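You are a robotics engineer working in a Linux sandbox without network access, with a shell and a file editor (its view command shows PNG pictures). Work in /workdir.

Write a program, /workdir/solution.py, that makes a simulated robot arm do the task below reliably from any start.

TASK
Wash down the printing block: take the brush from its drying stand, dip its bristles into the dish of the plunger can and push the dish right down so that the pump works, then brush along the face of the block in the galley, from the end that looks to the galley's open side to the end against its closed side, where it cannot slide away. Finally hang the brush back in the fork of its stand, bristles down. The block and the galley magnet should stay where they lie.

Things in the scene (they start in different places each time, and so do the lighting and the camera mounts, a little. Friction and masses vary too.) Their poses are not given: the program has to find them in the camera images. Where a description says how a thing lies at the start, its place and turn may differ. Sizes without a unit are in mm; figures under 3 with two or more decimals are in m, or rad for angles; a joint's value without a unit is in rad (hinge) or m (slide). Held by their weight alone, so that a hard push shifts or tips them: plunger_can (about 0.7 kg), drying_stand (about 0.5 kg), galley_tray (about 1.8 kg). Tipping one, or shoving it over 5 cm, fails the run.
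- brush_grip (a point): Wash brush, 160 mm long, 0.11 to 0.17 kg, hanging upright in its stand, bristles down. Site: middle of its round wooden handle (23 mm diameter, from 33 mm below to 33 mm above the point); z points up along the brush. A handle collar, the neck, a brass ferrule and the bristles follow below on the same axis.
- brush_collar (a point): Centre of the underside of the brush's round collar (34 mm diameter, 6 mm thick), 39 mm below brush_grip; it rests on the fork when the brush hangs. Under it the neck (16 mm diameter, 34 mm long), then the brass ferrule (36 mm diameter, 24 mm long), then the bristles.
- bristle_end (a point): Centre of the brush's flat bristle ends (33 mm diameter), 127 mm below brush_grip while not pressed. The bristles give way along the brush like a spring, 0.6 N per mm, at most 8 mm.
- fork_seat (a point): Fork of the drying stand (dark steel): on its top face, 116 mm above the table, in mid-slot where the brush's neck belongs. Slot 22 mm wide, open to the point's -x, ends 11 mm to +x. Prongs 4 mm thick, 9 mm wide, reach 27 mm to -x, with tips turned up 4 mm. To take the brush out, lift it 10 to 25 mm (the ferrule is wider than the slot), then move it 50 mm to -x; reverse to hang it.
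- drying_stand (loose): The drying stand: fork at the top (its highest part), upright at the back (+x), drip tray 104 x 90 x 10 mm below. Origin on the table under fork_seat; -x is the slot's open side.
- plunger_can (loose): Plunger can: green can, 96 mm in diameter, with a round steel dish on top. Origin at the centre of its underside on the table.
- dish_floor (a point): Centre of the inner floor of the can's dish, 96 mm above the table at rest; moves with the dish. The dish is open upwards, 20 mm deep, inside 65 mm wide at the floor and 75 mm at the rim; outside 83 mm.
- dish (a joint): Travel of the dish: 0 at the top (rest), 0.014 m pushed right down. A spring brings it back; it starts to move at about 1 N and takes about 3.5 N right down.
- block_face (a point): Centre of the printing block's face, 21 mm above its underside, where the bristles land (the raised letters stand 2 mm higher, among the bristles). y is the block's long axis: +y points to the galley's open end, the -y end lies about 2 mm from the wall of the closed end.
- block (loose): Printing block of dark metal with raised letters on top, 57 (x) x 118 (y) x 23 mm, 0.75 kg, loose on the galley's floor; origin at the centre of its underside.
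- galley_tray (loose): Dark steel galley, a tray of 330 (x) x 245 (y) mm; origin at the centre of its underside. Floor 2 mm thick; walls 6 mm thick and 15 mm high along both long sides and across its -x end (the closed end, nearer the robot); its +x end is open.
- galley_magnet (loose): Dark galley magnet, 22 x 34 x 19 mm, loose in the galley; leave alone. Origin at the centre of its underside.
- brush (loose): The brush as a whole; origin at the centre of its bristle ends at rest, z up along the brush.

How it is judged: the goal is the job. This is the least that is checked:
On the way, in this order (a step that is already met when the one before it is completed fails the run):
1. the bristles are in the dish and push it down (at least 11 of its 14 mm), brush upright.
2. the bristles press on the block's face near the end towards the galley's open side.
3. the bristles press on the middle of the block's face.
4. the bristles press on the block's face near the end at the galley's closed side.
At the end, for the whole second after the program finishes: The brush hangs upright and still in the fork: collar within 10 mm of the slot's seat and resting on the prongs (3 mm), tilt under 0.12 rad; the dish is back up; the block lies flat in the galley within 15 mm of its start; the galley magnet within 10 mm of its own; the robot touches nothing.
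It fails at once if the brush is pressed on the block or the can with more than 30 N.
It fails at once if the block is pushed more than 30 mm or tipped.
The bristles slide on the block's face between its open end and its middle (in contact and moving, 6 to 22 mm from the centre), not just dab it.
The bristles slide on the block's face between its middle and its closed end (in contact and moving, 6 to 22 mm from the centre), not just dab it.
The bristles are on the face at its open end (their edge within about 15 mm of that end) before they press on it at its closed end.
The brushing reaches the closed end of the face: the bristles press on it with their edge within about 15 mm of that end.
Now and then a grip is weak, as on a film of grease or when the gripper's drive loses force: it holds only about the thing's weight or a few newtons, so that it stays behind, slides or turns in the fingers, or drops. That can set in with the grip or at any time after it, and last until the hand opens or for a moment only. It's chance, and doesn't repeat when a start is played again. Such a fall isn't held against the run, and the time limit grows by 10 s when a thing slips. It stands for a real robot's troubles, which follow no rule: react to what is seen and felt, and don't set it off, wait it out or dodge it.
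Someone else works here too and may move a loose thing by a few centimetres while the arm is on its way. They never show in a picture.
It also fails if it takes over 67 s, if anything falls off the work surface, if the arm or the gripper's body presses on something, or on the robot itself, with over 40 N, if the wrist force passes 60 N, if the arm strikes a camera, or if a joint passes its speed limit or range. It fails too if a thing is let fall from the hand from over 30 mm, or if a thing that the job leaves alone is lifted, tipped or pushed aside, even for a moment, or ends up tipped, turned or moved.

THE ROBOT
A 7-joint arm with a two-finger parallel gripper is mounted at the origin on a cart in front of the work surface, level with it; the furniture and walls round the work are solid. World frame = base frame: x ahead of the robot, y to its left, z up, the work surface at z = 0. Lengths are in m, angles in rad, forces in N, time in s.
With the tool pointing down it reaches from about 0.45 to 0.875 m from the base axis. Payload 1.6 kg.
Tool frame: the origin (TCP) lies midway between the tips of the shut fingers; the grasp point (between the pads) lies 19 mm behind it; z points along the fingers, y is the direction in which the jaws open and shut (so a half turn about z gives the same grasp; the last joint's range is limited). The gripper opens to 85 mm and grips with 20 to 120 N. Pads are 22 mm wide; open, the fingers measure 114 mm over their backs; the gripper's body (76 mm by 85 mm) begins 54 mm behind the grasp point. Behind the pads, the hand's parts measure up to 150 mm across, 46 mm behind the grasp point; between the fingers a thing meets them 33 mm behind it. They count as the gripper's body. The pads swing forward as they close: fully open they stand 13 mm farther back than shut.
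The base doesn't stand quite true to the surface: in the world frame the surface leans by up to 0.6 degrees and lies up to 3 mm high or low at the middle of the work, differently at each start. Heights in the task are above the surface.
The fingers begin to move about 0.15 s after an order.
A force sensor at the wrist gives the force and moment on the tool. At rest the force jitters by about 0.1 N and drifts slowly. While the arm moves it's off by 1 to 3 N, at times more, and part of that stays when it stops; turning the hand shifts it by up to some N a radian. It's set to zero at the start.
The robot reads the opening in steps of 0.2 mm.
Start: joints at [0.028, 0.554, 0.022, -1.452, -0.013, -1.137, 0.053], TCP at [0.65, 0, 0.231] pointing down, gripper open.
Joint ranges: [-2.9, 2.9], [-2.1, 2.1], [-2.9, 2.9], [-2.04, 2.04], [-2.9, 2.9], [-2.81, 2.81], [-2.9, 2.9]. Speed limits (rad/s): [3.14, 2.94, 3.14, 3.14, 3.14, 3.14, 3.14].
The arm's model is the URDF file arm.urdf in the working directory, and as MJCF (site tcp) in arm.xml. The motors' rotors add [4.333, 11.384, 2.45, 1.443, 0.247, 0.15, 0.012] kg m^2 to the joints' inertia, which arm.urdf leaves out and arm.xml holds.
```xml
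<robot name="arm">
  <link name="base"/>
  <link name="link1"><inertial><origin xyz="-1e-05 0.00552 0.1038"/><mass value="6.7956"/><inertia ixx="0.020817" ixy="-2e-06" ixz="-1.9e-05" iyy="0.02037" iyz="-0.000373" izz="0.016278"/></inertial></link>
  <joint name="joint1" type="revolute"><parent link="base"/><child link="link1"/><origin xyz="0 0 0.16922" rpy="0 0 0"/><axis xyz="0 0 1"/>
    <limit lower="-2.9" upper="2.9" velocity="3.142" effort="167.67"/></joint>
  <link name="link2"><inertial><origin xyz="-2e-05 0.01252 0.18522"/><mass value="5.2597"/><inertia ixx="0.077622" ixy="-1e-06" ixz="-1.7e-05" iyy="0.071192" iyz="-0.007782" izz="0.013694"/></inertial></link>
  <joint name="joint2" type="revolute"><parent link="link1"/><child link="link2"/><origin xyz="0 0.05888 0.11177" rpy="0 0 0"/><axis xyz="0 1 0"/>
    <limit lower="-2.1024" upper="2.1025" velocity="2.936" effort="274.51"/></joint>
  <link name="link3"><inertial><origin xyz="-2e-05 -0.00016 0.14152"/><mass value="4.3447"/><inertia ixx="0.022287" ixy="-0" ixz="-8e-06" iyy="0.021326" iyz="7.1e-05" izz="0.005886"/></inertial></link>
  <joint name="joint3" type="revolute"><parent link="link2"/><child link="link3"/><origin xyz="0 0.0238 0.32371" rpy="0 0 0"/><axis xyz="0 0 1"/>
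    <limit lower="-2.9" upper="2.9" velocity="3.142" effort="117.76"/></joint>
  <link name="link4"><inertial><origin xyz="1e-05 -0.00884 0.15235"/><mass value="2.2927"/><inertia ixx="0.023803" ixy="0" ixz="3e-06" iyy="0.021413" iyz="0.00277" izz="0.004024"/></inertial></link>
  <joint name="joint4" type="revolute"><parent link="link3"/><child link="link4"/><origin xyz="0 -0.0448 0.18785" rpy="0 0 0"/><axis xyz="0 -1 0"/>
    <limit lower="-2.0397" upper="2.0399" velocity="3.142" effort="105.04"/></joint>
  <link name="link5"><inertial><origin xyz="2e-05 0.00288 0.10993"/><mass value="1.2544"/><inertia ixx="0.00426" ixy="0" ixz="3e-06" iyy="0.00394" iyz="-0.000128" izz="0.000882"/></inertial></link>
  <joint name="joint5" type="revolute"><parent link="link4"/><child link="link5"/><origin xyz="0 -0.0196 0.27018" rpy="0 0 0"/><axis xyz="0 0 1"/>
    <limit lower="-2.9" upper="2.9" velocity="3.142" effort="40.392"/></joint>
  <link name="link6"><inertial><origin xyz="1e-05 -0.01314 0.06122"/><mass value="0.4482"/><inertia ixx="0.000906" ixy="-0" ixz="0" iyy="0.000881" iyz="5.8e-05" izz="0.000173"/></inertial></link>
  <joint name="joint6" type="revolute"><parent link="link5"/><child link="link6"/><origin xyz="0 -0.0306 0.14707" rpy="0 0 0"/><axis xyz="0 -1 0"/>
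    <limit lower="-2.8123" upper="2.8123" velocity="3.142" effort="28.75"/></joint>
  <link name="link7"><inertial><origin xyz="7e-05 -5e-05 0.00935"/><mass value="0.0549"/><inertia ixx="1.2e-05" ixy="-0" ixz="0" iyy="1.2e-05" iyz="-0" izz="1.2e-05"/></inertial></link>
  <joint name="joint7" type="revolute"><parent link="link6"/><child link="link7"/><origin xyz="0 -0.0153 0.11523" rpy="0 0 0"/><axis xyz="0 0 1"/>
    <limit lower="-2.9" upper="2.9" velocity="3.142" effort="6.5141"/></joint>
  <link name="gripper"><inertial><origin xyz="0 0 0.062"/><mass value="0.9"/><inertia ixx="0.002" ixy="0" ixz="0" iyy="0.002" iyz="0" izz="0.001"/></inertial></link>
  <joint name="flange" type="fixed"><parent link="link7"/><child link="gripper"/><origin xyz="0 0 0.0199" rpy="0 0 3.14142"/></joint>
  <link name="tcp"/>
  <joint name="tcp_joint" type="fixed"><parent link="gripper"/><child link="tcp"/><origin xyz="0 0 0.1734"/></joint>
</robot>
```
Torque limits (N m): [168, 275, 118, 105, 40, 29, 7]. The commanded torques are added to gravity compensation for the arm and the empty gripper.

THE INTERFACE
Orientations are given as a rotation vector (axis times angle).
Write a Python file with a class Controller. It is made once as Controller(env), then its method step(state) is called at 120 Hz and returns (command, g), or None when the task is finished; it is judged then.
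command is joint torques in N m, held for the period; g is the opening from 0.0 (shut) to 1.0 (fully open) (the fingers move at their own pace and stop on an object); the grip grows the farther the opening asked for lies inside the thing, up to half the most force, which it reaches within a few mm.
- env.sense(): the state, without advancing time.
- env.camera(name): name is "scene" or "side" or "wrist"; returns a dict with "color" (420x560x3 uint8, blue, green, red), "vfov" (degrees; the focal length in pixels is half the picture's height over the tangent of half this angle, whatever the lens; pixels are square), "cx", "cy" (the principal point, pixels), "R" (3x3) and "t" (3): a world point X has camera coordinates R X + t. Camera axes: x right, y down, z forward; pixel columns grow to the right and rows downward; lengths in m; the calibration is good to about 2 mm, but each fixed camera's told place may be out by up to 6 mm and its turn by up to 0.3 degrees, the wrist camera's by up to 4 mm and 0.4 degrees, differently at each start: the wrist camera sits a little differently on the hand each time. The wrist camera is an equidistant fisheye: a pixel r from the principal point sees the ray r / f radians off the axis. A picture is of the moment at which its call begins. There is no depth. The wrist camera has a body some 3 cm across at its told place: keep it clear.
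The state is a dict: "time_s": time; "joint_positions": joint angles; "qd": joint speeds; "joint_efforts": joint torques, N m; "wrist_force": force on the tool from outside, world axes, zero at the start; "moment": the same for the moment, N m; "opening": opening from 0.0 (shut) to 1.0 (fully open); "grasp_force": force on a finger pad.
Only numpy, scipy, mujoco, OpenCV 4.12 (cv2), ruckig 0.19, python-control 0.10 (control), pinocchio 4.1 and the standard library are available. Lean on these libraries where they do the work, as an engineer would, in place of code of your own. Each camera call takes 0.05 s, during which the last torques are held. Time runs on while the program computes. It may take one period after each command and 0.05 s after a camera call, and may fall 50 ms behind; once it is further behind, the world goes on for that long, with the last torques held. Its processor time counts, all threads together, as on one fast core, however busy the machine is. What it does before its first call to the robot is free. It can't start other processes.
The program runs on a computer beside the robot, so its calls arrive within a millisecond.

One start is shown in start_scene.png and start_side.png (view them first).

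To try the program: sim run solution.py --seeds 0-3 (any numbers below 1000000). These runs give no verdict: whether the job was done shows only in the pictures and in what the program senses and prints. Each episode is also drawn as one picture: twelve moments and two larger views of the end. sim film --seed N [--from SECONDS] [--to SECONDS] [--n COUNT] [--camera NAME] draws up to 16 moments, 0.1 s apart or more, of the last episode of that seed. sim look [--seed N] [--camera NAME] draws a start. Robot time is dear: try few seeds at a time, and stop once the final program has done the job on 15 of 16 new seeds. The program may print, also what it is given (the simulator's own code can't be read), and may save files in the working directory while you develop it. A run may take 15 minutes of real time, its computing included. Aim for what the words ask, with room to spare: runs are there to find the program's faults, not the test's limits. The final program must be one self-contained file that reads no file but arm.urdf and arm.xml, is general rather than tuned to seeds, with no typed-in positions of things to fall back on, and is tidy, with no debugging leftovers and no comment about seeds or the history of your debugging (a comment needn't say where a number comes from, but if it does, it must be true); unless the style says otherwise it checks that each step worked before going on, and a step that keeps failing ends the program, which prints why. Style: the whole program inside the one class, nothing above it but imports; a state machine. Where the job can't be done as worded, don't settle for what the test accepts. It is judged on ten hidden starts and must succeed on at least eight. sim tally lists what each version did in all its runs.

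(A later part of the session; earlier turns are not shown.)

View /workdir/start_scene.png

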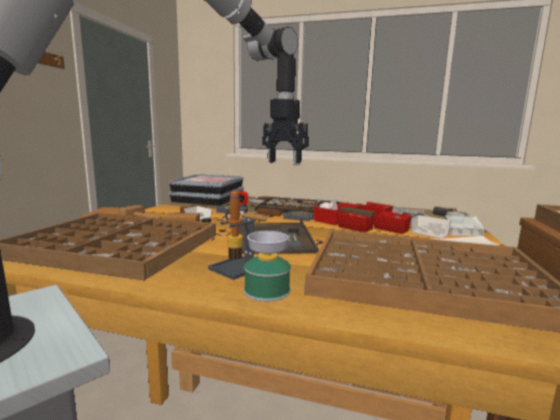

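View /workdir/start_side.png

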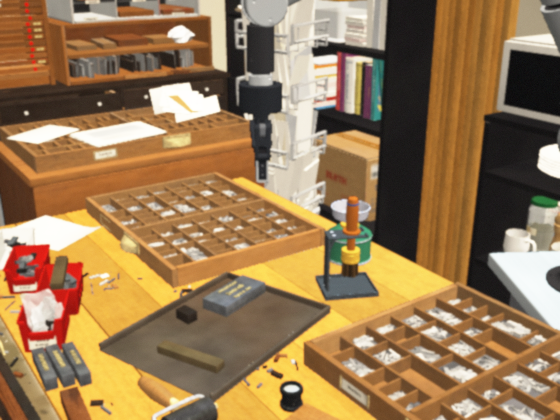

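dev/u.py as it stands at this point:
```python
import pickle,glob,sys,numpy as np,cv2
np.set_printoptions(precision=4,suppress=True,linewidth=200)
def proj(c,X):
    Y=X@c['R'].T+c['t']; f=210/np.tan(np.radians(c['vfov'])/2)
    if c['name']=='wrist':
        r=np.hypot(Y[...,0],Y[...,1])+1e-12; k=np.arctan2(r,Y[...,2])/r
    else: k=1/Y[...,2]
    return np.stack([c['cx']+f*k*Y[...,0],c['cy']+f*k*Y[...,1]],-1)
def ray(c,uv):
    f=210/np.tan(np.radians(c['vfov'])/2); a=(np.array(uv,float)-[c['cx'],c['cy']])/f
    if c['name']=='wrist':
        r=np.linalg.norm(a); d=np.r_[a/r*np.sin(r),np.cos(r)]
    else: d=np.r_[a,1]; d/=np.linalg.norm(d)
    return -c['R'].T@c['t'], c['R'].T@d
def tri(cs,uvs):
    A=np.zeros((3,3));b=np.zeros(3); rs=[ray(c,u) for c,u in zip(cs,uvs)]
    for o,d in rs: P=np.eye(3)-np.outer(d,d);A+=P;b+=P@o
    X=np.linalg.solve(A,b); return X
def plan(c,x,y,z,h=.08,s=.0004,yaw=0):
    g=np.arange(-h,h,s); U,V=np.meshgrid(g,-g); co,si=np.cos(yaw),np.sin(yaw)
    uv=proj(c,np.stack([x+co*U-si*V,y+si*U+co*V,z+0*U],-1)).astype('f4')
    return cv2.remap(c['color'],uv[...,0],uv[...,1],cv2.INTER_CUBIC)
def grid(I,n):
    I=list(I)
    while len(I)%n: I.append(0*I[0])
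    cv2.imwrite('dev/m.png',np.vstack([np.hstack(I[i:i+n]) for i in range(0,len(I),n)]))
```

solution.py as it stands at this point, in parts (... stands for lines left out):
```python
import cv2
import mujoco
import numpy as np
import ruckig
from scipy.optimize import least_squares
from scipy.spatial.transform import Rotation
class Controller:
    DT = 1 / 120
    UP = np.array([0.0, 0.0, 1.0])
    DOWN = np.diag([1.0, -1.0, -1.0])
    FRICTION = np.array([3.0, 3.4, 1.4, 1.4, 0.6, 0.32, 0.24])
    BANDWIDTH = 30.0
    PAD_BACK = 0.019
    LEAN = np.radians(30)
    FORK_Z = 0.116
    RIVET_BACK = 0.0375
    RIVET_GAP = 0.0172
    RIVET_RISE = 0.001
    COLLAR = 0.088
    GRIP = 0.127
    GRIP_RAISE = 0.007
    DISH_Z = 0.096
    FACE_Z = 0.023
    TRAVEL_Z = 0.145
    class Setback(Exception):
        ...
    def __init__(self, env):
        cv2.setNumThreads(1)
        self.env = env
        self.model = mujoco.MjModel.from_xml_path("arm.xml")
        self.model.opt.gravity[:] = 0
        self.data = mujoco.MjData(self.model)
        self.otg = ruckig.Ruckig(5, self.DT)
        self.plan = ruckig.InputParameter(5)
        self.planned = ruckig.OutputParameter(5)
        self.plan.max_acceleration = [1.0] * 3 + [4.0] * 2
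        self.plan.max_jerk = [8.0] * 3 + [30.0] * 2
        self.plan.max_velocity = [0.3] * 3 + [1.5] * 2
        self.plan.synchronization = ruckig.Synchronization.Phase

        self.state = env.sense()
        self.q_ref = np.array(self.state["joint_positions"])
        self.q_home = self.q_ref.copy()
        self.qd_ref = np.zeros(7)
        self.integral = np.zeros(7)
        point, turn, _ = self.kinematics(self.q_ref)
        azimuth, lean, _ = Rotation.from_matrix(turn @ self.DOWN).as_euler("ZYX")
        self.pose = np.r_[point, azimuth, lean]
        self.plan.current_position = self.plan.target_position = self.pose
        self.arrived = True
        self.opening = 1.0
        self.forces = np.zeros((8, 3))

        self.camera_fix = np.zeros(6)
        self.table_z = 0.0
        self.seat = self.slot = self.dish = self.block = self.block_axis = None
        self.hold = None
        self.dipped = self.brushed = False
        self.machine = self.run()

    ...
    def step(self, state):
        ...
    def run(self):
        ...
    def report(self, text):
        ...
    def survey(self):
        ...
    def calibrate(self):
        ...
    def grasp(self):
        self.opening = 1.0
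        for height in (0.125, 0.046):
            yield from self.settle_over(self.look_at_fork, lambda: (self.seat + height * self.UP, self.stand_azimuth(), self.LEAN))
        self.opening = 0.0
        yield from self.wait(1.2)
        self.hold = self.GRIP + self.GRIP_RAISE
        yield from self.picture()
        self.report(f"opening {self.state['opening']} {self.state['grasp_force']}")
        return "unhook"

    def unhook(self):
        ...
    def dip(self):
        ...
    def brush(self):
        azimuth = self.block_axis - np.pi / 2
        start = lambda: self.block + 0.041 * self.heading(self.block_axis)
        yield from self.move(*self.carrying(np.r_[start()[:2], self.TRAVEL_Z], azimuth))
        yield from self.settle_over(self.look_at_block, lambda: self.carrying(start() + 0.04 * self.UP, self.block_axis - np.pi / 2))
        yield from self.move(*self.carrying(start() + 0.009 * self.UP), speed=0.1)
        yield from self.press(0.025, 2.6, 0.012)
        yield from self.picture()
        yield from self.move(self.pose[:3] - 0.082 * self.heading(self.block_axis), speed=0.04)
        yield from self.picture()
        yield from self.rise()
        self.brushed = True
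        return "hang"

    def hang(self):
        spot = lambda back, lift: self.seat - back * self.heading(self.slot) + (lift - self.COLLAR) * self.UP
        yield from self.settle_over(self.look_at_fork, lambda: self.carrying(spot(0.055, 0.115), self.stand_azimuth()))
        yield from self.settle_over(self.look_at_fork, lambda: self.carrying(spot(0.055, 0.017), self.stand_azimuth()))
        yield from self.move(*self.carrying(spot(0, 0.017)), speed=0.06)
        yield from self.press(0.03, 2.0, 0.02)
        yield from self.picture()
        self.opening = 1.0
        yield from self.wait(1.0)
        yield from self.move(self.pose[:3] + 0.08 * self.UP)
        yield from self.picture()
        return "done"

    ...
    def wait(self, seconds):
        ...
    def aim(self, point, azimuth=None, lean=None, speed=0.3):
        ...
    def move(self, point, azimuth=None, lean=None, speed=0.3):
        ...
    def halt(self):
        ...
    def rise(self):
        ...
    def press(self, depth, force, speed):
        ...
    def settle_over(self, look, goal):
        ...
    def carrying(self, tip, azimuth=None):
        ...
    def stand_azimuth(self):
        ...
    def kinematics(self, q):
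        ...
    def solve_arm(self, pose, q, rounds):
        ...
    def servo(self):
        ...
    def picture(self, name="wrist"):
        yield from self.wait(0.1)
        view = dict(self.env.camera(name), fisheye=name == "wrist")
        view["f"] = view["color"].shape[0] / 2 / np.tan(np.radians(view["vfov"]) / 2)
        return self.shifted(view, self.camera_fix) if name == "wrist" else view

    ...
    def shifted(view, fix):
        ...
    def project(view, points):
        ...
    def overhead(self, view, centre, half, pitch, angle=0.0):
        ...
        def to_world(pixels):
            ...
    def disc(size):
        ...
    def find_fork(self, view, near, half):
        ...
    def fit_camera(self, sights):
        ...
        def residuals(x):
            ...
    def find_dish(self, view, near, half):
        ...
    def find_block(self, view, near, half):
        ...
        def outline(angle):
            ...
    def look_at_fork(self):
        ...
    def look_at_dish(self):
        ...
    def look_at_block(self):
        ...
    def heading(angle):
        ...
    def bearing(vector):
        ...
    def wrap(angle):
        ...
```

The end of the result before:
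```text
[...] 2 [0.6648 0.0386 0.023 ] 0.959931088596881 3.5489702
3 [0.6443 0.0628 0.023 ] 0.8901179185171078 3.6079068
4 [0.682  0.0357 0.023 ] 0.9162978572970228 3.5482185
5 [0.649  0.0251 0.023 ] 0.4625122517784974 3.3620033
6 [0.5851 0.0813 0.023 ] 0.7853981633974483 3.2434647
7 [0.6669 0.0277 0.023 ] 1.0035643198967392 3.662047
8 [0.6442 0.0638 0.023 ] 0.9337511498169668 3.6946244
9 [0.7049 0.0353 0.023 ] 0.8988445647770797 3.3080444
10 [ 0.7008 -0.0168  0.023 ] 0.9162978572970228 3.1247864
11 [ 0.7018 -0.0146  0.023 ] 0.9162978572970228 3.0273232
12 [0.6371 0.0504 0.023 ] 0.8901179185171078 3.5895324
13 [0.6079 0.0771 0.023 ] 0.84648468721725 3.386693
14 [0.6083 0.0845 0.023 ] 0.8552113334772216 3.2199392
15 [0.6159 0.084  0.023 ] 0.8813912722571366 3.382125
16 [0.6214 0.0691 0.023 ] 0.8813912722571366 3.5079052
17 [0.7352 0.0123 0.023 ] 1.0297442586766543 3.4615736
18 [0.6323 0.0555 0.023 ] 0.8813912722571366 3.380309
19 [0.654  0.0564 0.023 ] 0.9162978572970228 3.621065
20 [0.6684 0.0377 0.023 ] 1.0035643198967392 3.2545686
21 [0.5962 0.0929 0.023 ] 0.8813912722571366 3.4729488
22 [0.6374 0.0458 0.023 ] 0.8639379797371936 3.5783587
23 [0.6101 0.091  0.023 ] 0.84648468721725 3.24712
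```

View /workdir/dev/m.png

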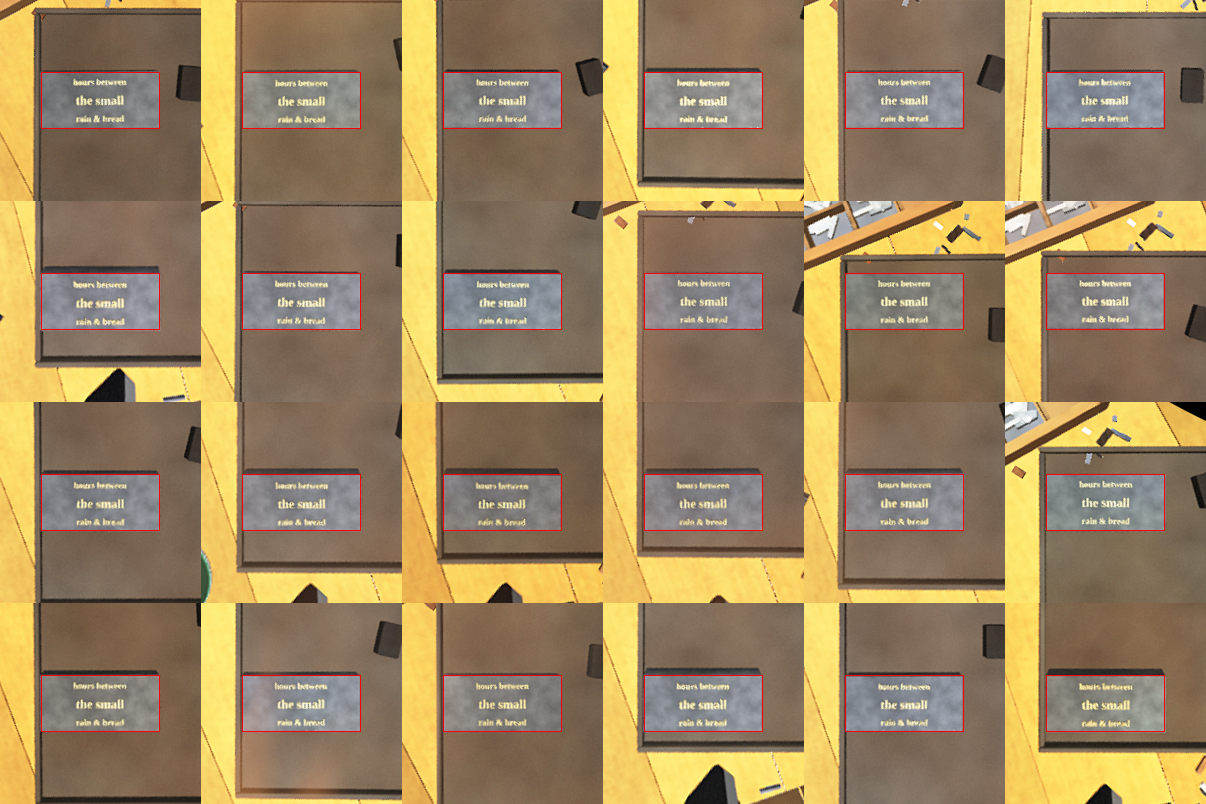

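```bash
cd /workdir && cat > dev/hook.py <<'E'


Base = Controller
class Controller(Base):
    def __init__(s, env):
        s.P=[]; s.L=[]; s.T=[]; s.all=True
        super().__init__(env)
    def report(s,t):
        s.T.append((s.state['time_s'],t)); super().report(t)
    def picture(s,name='wrist',*a,**k):
        v=yield from super().picture(name,*a,**k)
        s.P.append(dict(v,name=name,time=s.state['time_s'],hand=s.kinematics(s.state['joint_positions'])[:2],pose=s.pose.copy(),
          mem={k:np.copy(getattr(s,k)) for k in ('seat','slot','dish','block','block_axis','table_z','hold','camera_fix') if getattr(s,k,None) is not None}))
        if EXTRA and name=='wrist' and s.opening<.9:
            for n in ('scene','side'):
                yield
                yield from s.picture(n)
        return v
    def step(s,st):
        import pickle,time,traceback
        try: r=super().step(st)
        except Exception: traceback.print_exc(); r=None
        s.L.append(np.r_[st['time_s'],s.pose[:5],s.kinematics(st['joint_positions'])[0],st['wrist_force'],st['moment'],st['opening'],st['grasp_force'],st['joint_positions']])
        if r is None or (st['time_s']>66 and int(st['time_s'])!=getattr(s,'saved',0) and int(st['time_s'])%10==6):
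            s.saved=int(st['time_s'])
            import zlib
            if not hasattr(s,'fn'): s.fn=f'dev/d/r_{time.time_ns()//10**7%10**8}.pkl'; print('saved',s.fn)
            pickle.dump((s.P,np.array(s.L),s.T),open(s.fn,'wb'))
        return r
E
cat > dev/run.sh <<'E'
#!/bin/bash
cd /workdir; (cat solution.py; echo "EXTRA=${EXTRA:-0}"; cat dev/hook.py; [ -n "$MORE" ] && cat $MORE) > dev/cur.py; sim run dev/cur.py --seeds $1
E
chmod +x dev/run.sh; EXTRA=1 dev/run.sh 0
```

```text
seed 0: ran (36.93 s, 0.07 s of it while the program computed)
  peaks (forces smoothed over 0.04 s; joint_speed as a share of its limit): {'wrist_N': 16.37, 'joint_speed': 0.35}
  printed:
      0.0 s  survey
      1.3 s  calibrate
      5.8 s  cal [ 6.000e-04  2.900e-03  1.300e-03 -1.900e-03 -1.000e-03 -1.000e-04
      4.583e-01 -1.750e-02  1.193e-01 -4.840e-01] [ 0.1 -0.2  0.3  0.  -0.   0.3  0.2 -0.1 -0.5 -0.2 -0.1  0.   0.3  1.5
      0.7 -0.5 -0.3 -0.   0.9]
      5.8 s  grasp
      6.7 s  fork [ 4.251e-01 -3.000e-04  1.183e-01] -0.480
      7.7 s  fork [ 0.4243 -0.0005  0.1183] -0.480
      9.5 s  opening 0.25536299765807957 58.38654577732086
      9.5 s  unhook
     12.4 s  dip
     13.9 s  dish [ 0.4418 -0.1585  0.0983]
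     14.6 s  dish [ 0.4418 -0.1584  0.0983]
     18.8 s  brush
     21.2 s  block [0.6756 0.0199 0.0253] 1.012 2.72
     21.9 s  block [0.6759 0.0198 0.0253] 1.004 2.67
     27.8 s  hang
     29.6 s  fork not seen
     29.6 s  fork [ 0.4243 -0.0005  0.1183] -0.480
     30.9 s  fork [ 0.4252 -0.0008  0.1183] -0.482
     35.6 s  done
    saved dev/d/r_22173096.pkl
seed 0 drawn, picture: /workdir/pics/film_4_0.png
1 run
```

View /workdir/pics/film_4_0.png

```bash
cd /workdir && cat > dev/show.py <<'E'
from u import *
import matplotlib; matplotlib.use('Agg'); import matplotlib.pyplot as plt, os
fn=sys.argv[1] if len(sys.argv)>1 and sys.argv[1]!='-' else max(glob.glob('dev/d/r_*'),key=os.path.getmtime)
P,L,T=pickle.load(open(fn,'rb'))
t0,t1=(float(sys.argv[2]),float(sys.argv[3])) if len(sys.argv)>3 else (0,99)
I=[]
for p in P:
    if t0<=p['time']<=t1 and (p['name']=='wrist' or len(sys.argv)>4):
        im=p['color'].copy(); cv2.putText(im,'%.1f'%p['time'],(5,25),0,.8,(255,255,255),2); I.append(im)
grid(I[:20],4)
L=L[(L[:,0]>=t0)&(L[:,0]<=t1)]
f,a=plt.subplots(5,figsize=(18,12),sharex=True); t=L[:,0]
a[0].plot(t,L[:,3]);a[0].plot(t,L[:,8]);a[1].plot(t,L[:,9:12],lw=.6);a[1].set_ylim(-5,12);a[2].plot(t,L[:,12:15],lw=.6);a[3].plot(t,L[:,15]*85,t,L[:,16]);a[4].plot(t,(L[:,6:9]-L[:,1:4])*1e3)
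for x in a:x.grid()
plt.tight_layout();plt.savefig('dev/p.png',dpi=90)
E
python dev/show.py
```

View /workdir/dev/m.png

View /workdir/dev/p.png

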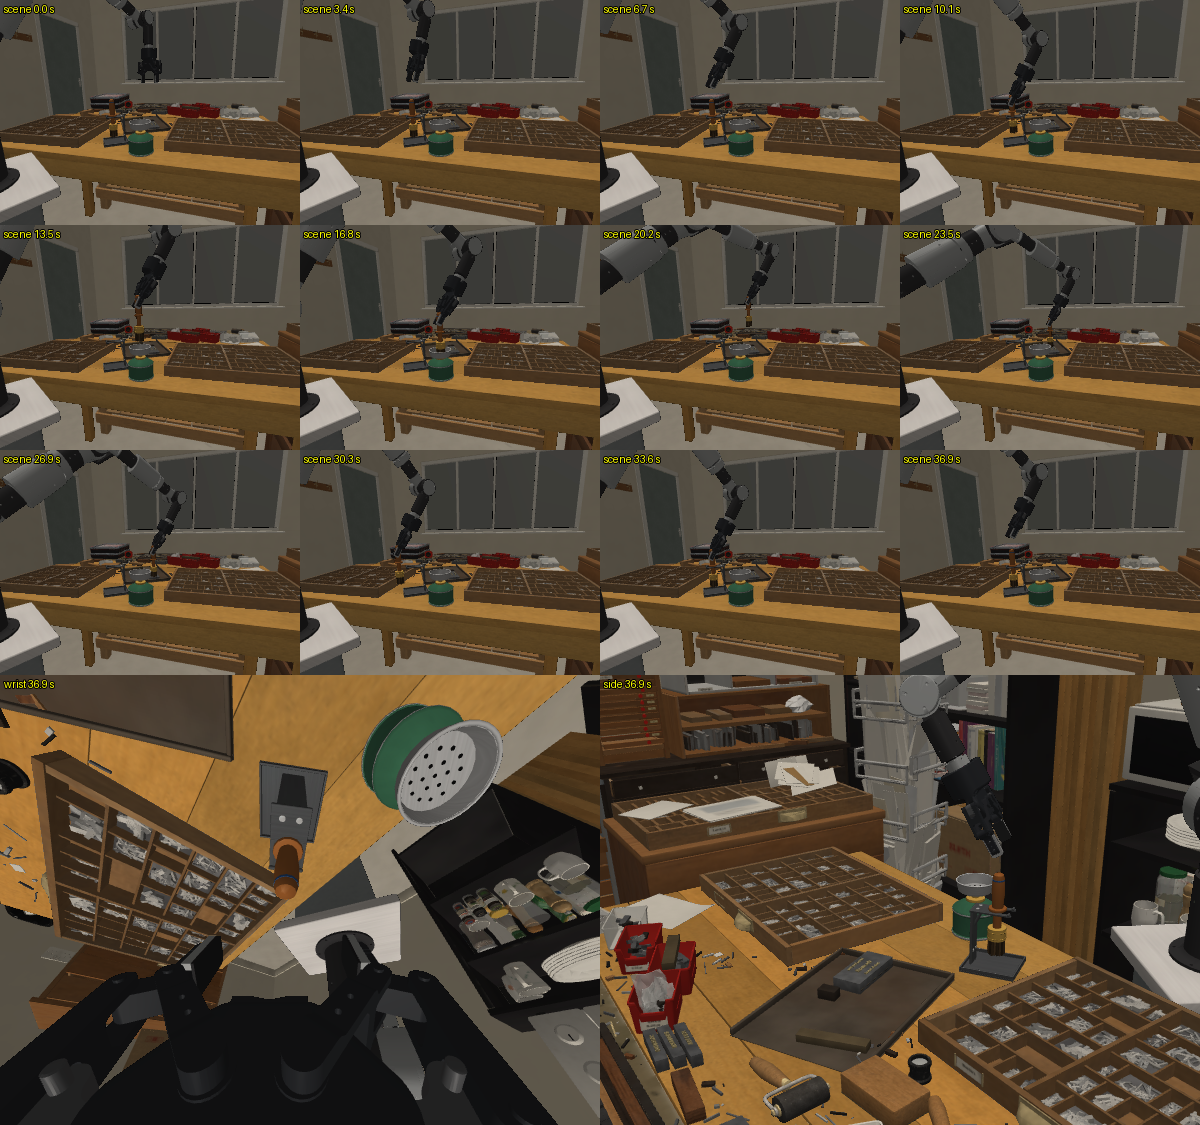

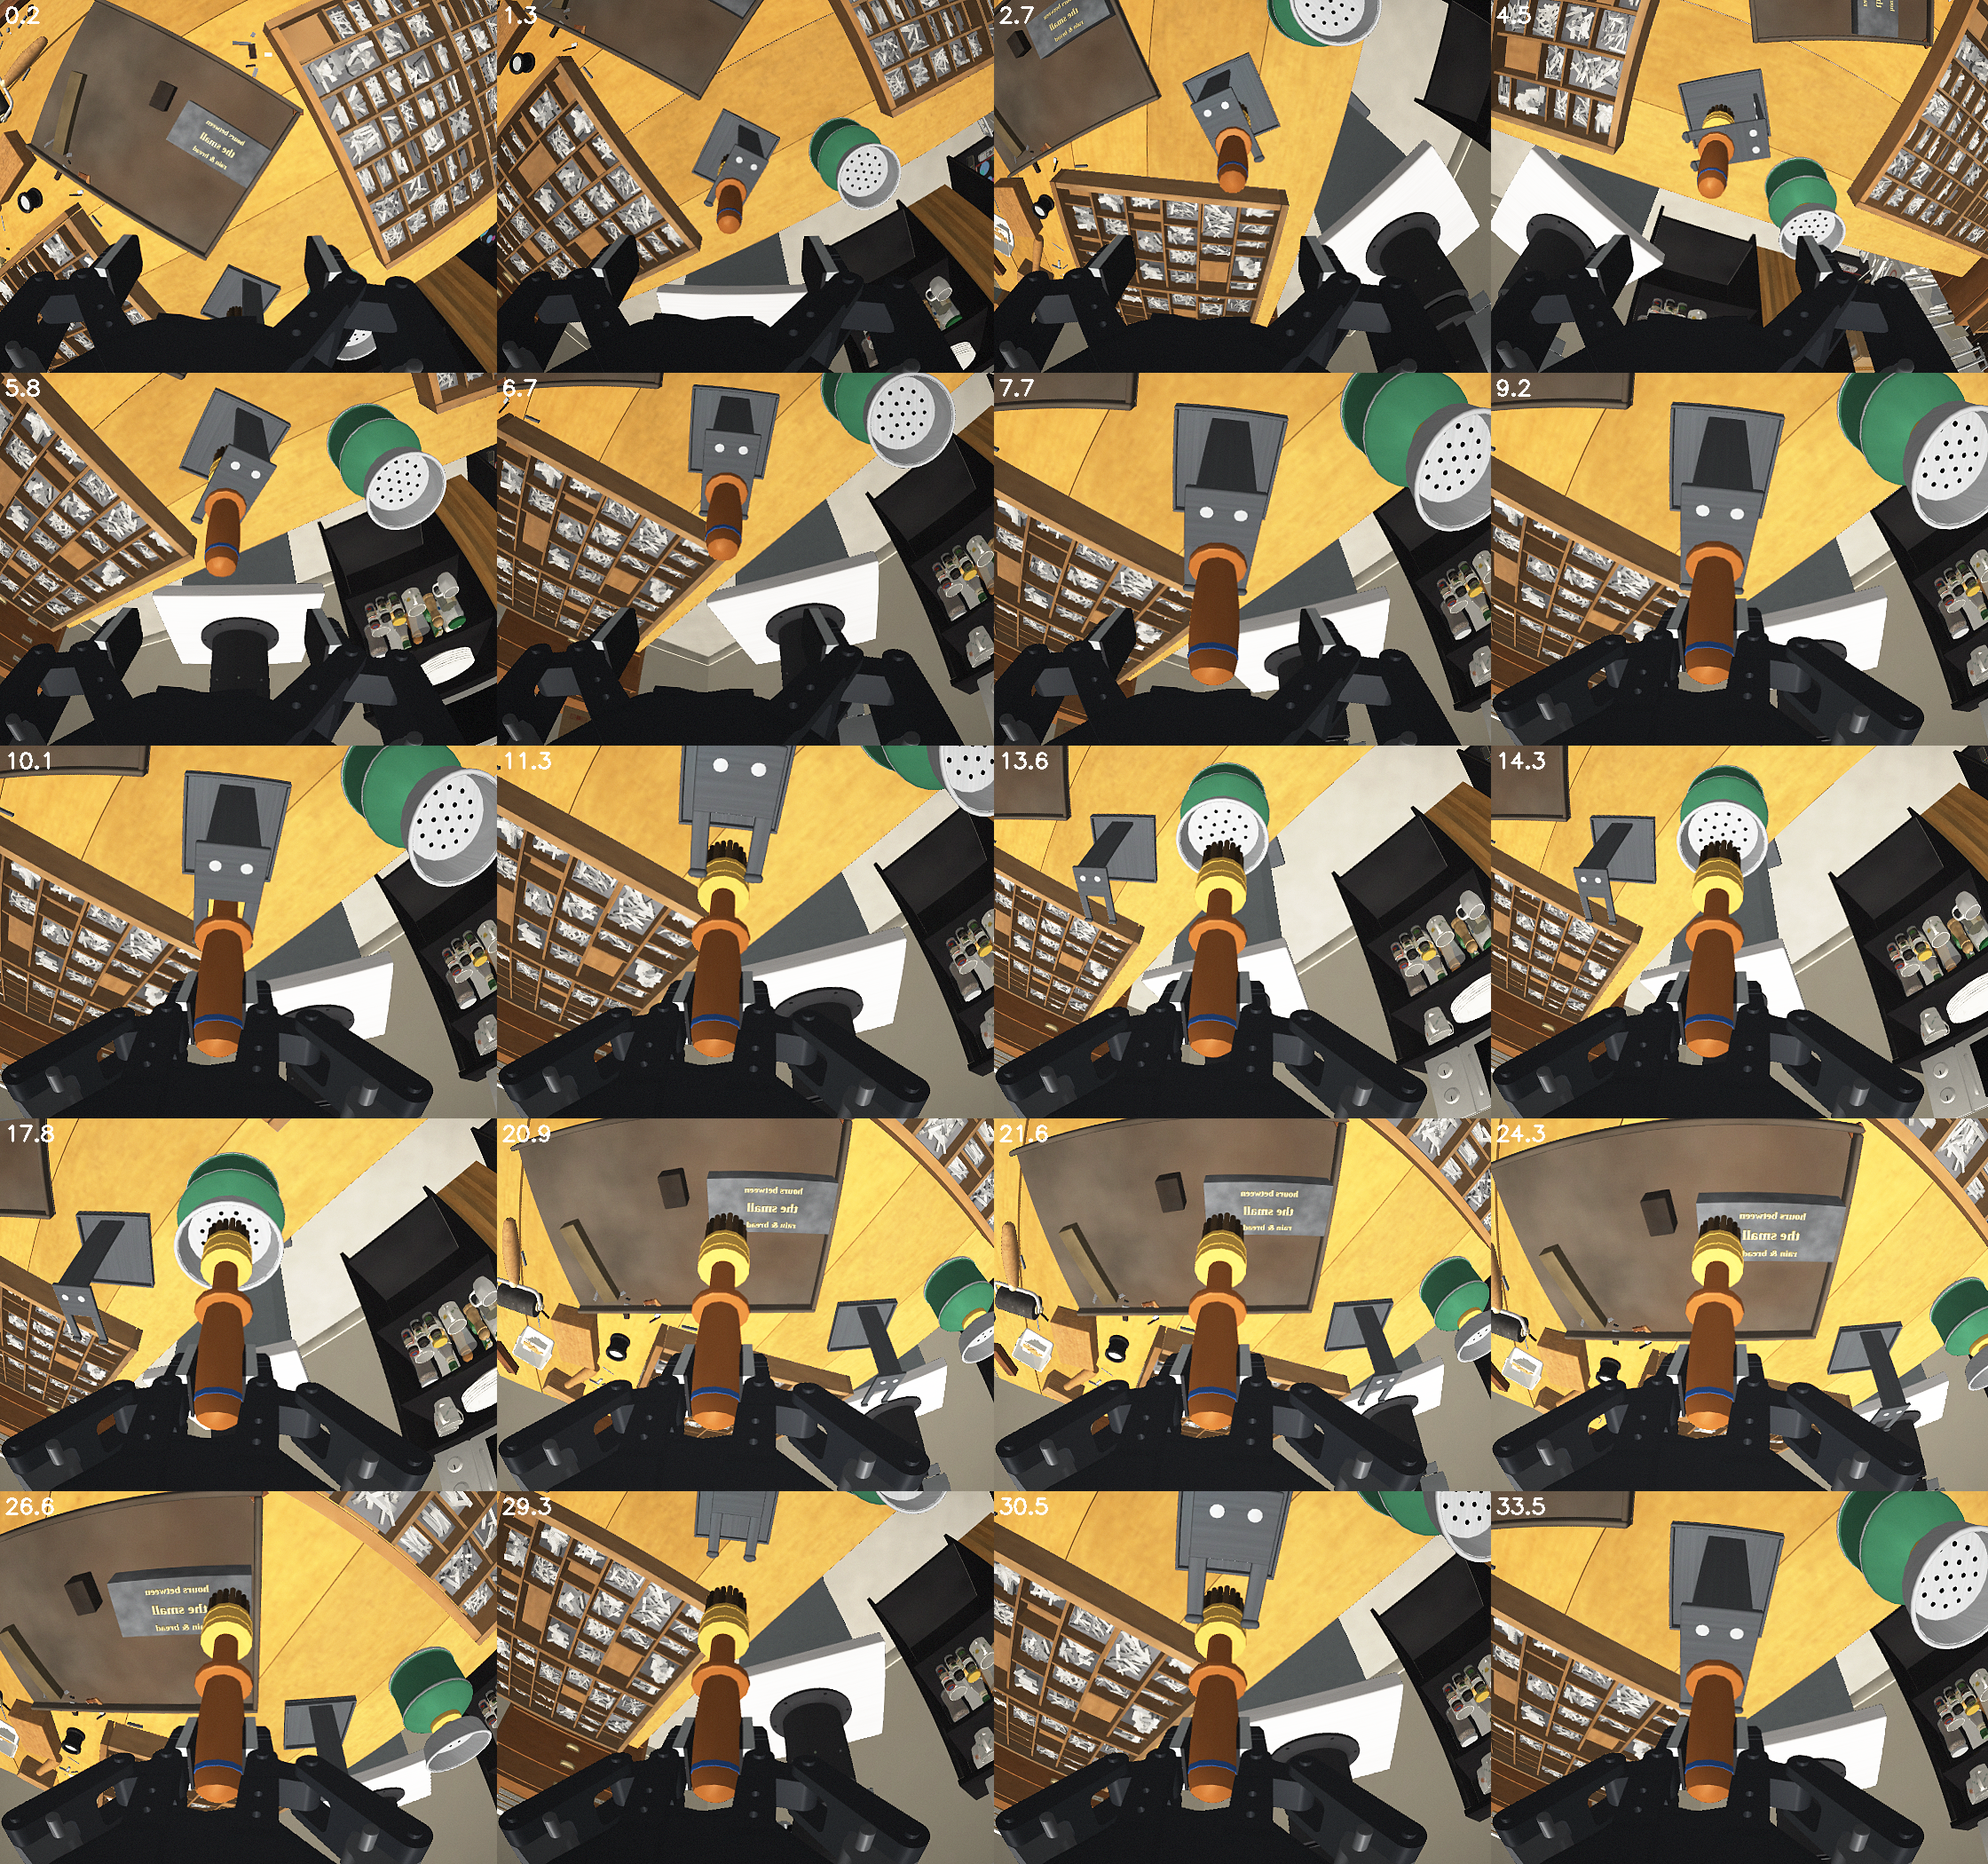

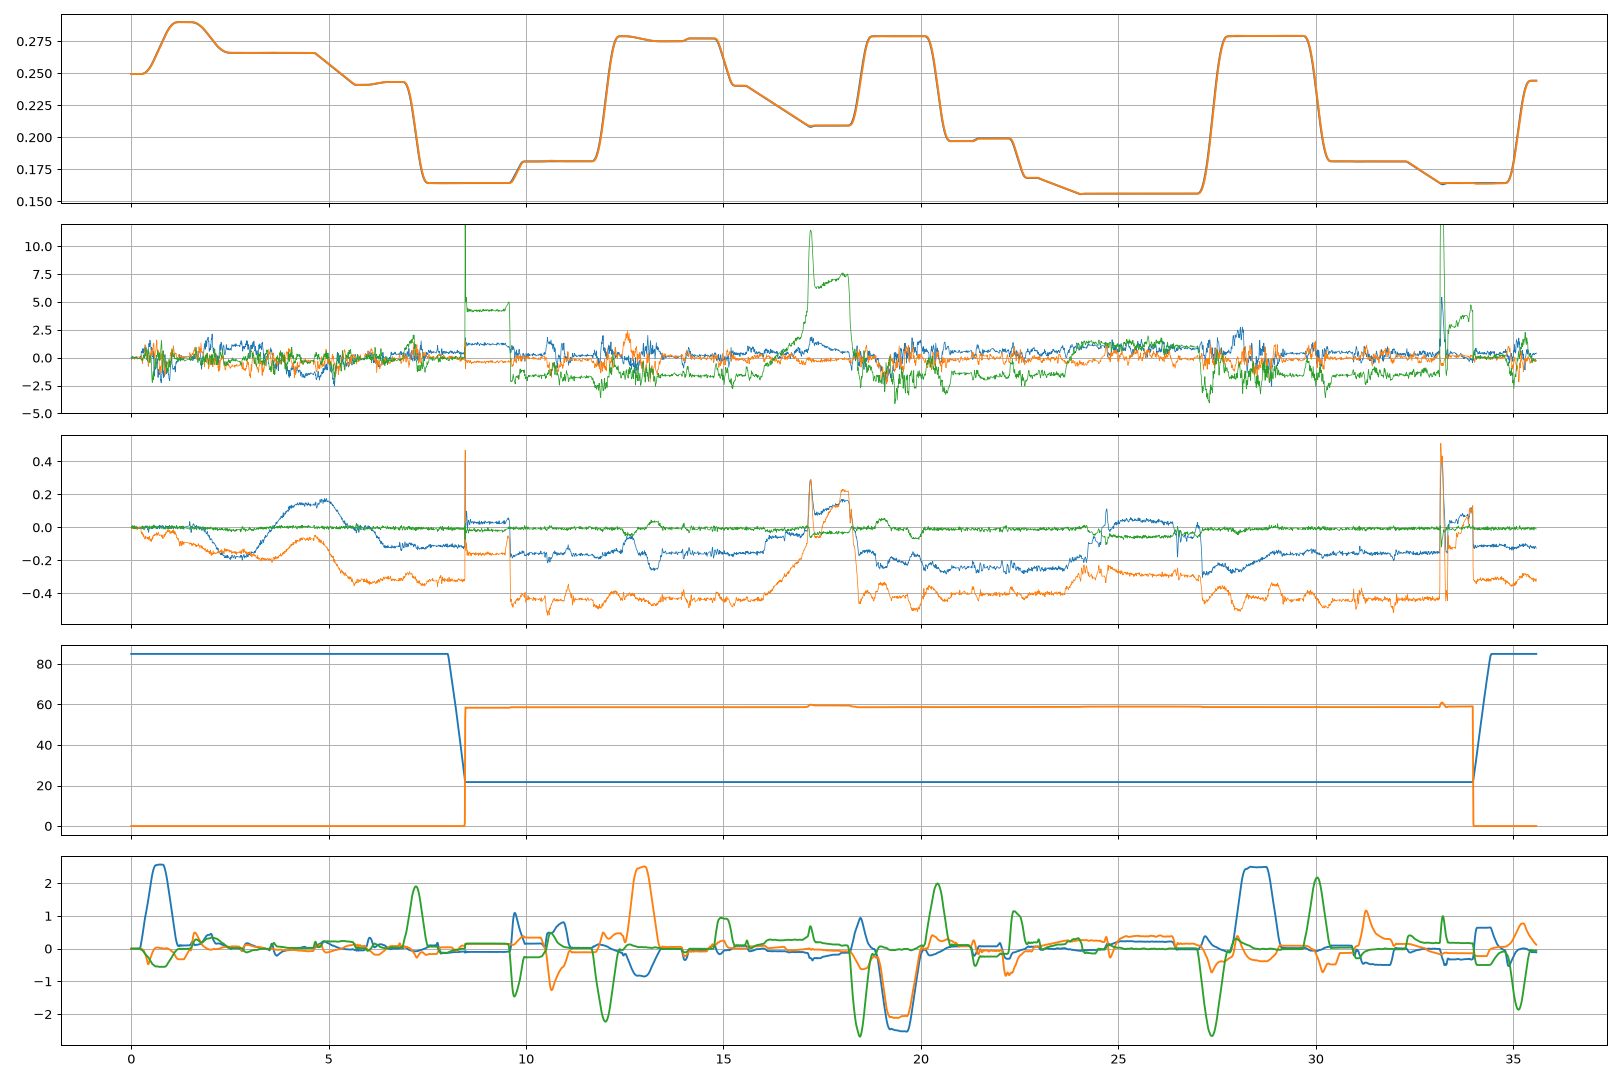

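```bash
cd /workdir && python - <<'E'
s=open('solution.py').read()
s=s.replace("""self.carrying(spot(0.055, 0.115), self.stand_azimuth()))
        yield from self.settle_over(self.look_at_fork, lambda: self.carrying(spot(0.055, 0.017), self.stand_azimuth()))
""","""self.carrying(spot(0.0, 0.115), self.stand_azimuth()))
        yield from self.move(*self.carrying(spot(0.055, 0.115)))
        yield from self.move(*self.carrying(spot(0.055, 0.017)))
        yield from self.settle_over(self.look_at_fork, lambda: self.carrying(spot(0.042, 0.017), self.stand_azimuth()))
""").replace('        cv2.setNumThreads(1)\n','        cv2.setNumThreads(1)\n        np.set_printoptions(suppress=True, linewidth=200)\n').replace("self.wait(1.2)","self.wait(0.8)")
open('solution.py','w').write(s)
E
dev/run.sh 1-5
```

```text
seed 1: ran (33.02 s, 0.05 s of it while the program computed)
  peaks (forces smoothed over 0.04 s; joint_speed as a share of its limit): {'wrist_N': 14.77, 'joint_speed': 0.43}
  printed:
      0.0 s  survey
      1.3 s  calibrate
      5.9 s  cal [-0.0027  0.0021  0.0009 -0.0016 -0.0013 -0.0006  0.5619 -0.0626  0.1177  0.1566] [ 0.1  0.2 -0.1 -0.1 -0.3 -0.4  0.2  0.2 -0.1 -0.   0.4  0.  -1.3  1.1  0.4 -0.5 -0.4 -0.2  0.3]
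      5.9 s  grasp
      6.7 s  fork [ 0.525  -0.0687  0.1167] 0.164
      7.8 s  fork [ 0.5248 -0.0685  0.1167] 0.157
      8.9 s  opening 0.25536299765807957 58.72113883495331
      8.9 s  unhook
     11.3 s  dip
     12.2 s  dish [0.4293 0.0349 0.0967]
     12.6 s  dish [0.4294 0.035  0.0967]
     16.4 s  brush
     18.5 s  block [0.6685 0.0434 0.0237] 0.864 2.49
     18.9 s  block [0.6687 0.0435 0.0237] 0.864 2.40
     24.0 s  hang
     25.2 s  fork [ 0.525  -0.0682  0.1167] 0.151
     27.3 s  fork [ 0.5249 -0.0685  0.1167] 0.161
     31.7 s  done
    saved dev/d/r_22181644.pkl
seed 2: ran (31.52 s, 0.05 s of it while the program computed)
  peaks (forces smoothed over 0.04 s; joint_speed as a share of its limit): {'wrist_N': 12.15, 'joint_speed': 0.37}
  printed:
      0.0 s  survey
      1.3 s  calibrate
      5.9 s  cal [ 0.0007  0.0025  0.0017 -0.0021  0.0014 -0.      0.5775 -0.0911  0.117  -0.1916] [-0.2  0.   0.  -0.  -0.4 -0.6  0.1  0.4 -0.3  0.1  0.6 -0.1  0.3  1.2  0.8 -0.6  0.4 -0.   0. ]
      5.9 s  grasp
      6.4 s  fork [ 0.5406 -0.0841  0.116 ] -0.186
      7.5 s  fork [ 0.5406 -0.0838  0.116 ] -0.192
      8.6 s  opening 0.25536299765807957 58.7219363451004
      8.6 s  unhook
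     10.9 s  dip
     11.8 s  dish [0.4339 0.0254 0.096 ]
     15.8 s  brush
     17.9 s  block [0.6675 0.0394 0.023 ] 0.969 2.70
     23.0 s  hang
     23.9 s  fork [ 0.5407 -0.0841  0.116 ] -0.190
     25.9 s  fork [ 0.5404 -0.0839  0.116 ] -0.191
     30.2 s  done
    saved dev/d/r_22181422.pkl
seed 3: ran (31.99 s, 0.05 s of it while the program computed)
  peaks (forces smoothed over 0.04 s; joint_speed as a share of its limit): {'wrist_N': 14.17, 'joint_speed': 0.44}; upsets: ['plunger_can was moved 25 mm at 0.5 s']
  printed:
      0.0 s  survey
      1.3 s  calibrate
      5.9 s  cal [-0.0001  0.0006  0.0001 -0.0016 -0.0011  0.0001  0.5834 -0.0794  0.1146  0.0253] [-0.  -0.1  0.2 -0.4  0.1 -0.   0.2 -0.1 -0.5  0.3  0.   0.2 -0.   0.3  0.  -0.5 -0.3  0.  -1. ]
      5.9 s  grasp
      6.6 s  fork [ 0.546  -0.0803  0.1136] 0.023
      7.6 s  fork [ 0.5457 -0.0808  0.1136] 0.031
      8.7 s  opening 0.25536299765807957 58.73356282711029
      8.7 s  unhook
     11.1 s  dip
     12.1 s  dish [0.4333 0.0542 0.0936]
     16.1 s  brush
     18.1 s  block [0.6455 0.0617 0.0206] 0.890 2.81
     23.1 s  hang
     24.2 s  fork [ 0.5461 -0.0803  0.1136] 0.028
     26.2 s  fork [ 0.5461 -0.0801  0.1136] 0.015
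     30.6 s  done
    saved dev/d/r_22181507.pkl
seed 4: ran (32.1 s)
  peaks (forces smoothed over 0.04 s; joint_speed as a share of its limit): {'wrist_N': 14.95, 'joint_speed': 0.35}
  printed:
      0.0 s  survey
      1.3 s  calibrate
      6.0 s  cal [-0.0002  0.0005  0.0026  0.0014 -0.0005 -0.0001  0.4797 -0.2045  0.12   -0.4794] [-0.1  0.3  0.5  0.1 -0.2  0.1  0.1  0.4 -0.5 -0.3  0.3 -0.6 -0.1  0.3  1.3  0.4 -0.2 -0.   1.2]
      6.0 s  grasp
      6.6 s  fork [ 0.4464 -0.1871  0.119 ] -0.479
      7.5 s  fork [ 0.4464 -0.1875  0.119 ] -0.480
      8.6 s  opening 0.25536299765807957 58.56503248214722
      8.6 s  unhook
     10.9 s  dip
     11.8 s  dish [ 0.4615 -0.0527  0.099 ]
     15.8 s  brush
     17.9 s  block [0.684  0.0344 0.026 ] 0.908 2.64
     23.2 s  hang
     24.5 s  fork [ 0.4462 -0.1871  0.119 ] -0.473
     26.5 s  fork [ 0.4464 -0.1875  0.119 ] -0.474
     30.8 s  done
    saved dev/d/r_22181326.pkl
seed 5: ran (16.66 s)
  peaks (forces smoothed over 0.04 s; joint_speed as a share of its limit): {'wrist_N': 1.02, 'joint_speed': 0.21}
  printed:
      0.0 s  survey
      3.9 s  survey: stand, can or block not seen
      4.0 s  survey
      7.7 s  survey: stand, can or block not seen
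      7.8 s  survey
     11.5 s  survey: stand, can or block not seen
     11.6 s  survey
     15.3 s  survey: stand, can or block not seen
     15.4 s  giving up, 'survey' keeps failing: stand, can or block not seen
    saved dev/d/r_22184141.pkl
seed 1 drawn, picture: /workdir/pics/film_9_1.png
seed 2 drawn, picture: /workdir/pics/film_9_2.png
seed 3 drawn, picture: /workdir/pics/film_9_3.png
seed 4 drawn, picture: /workdir/pics/film_9_4.png
seed 5 drawn, picture: /workdir/pics/film_9_5.png
5 run
```

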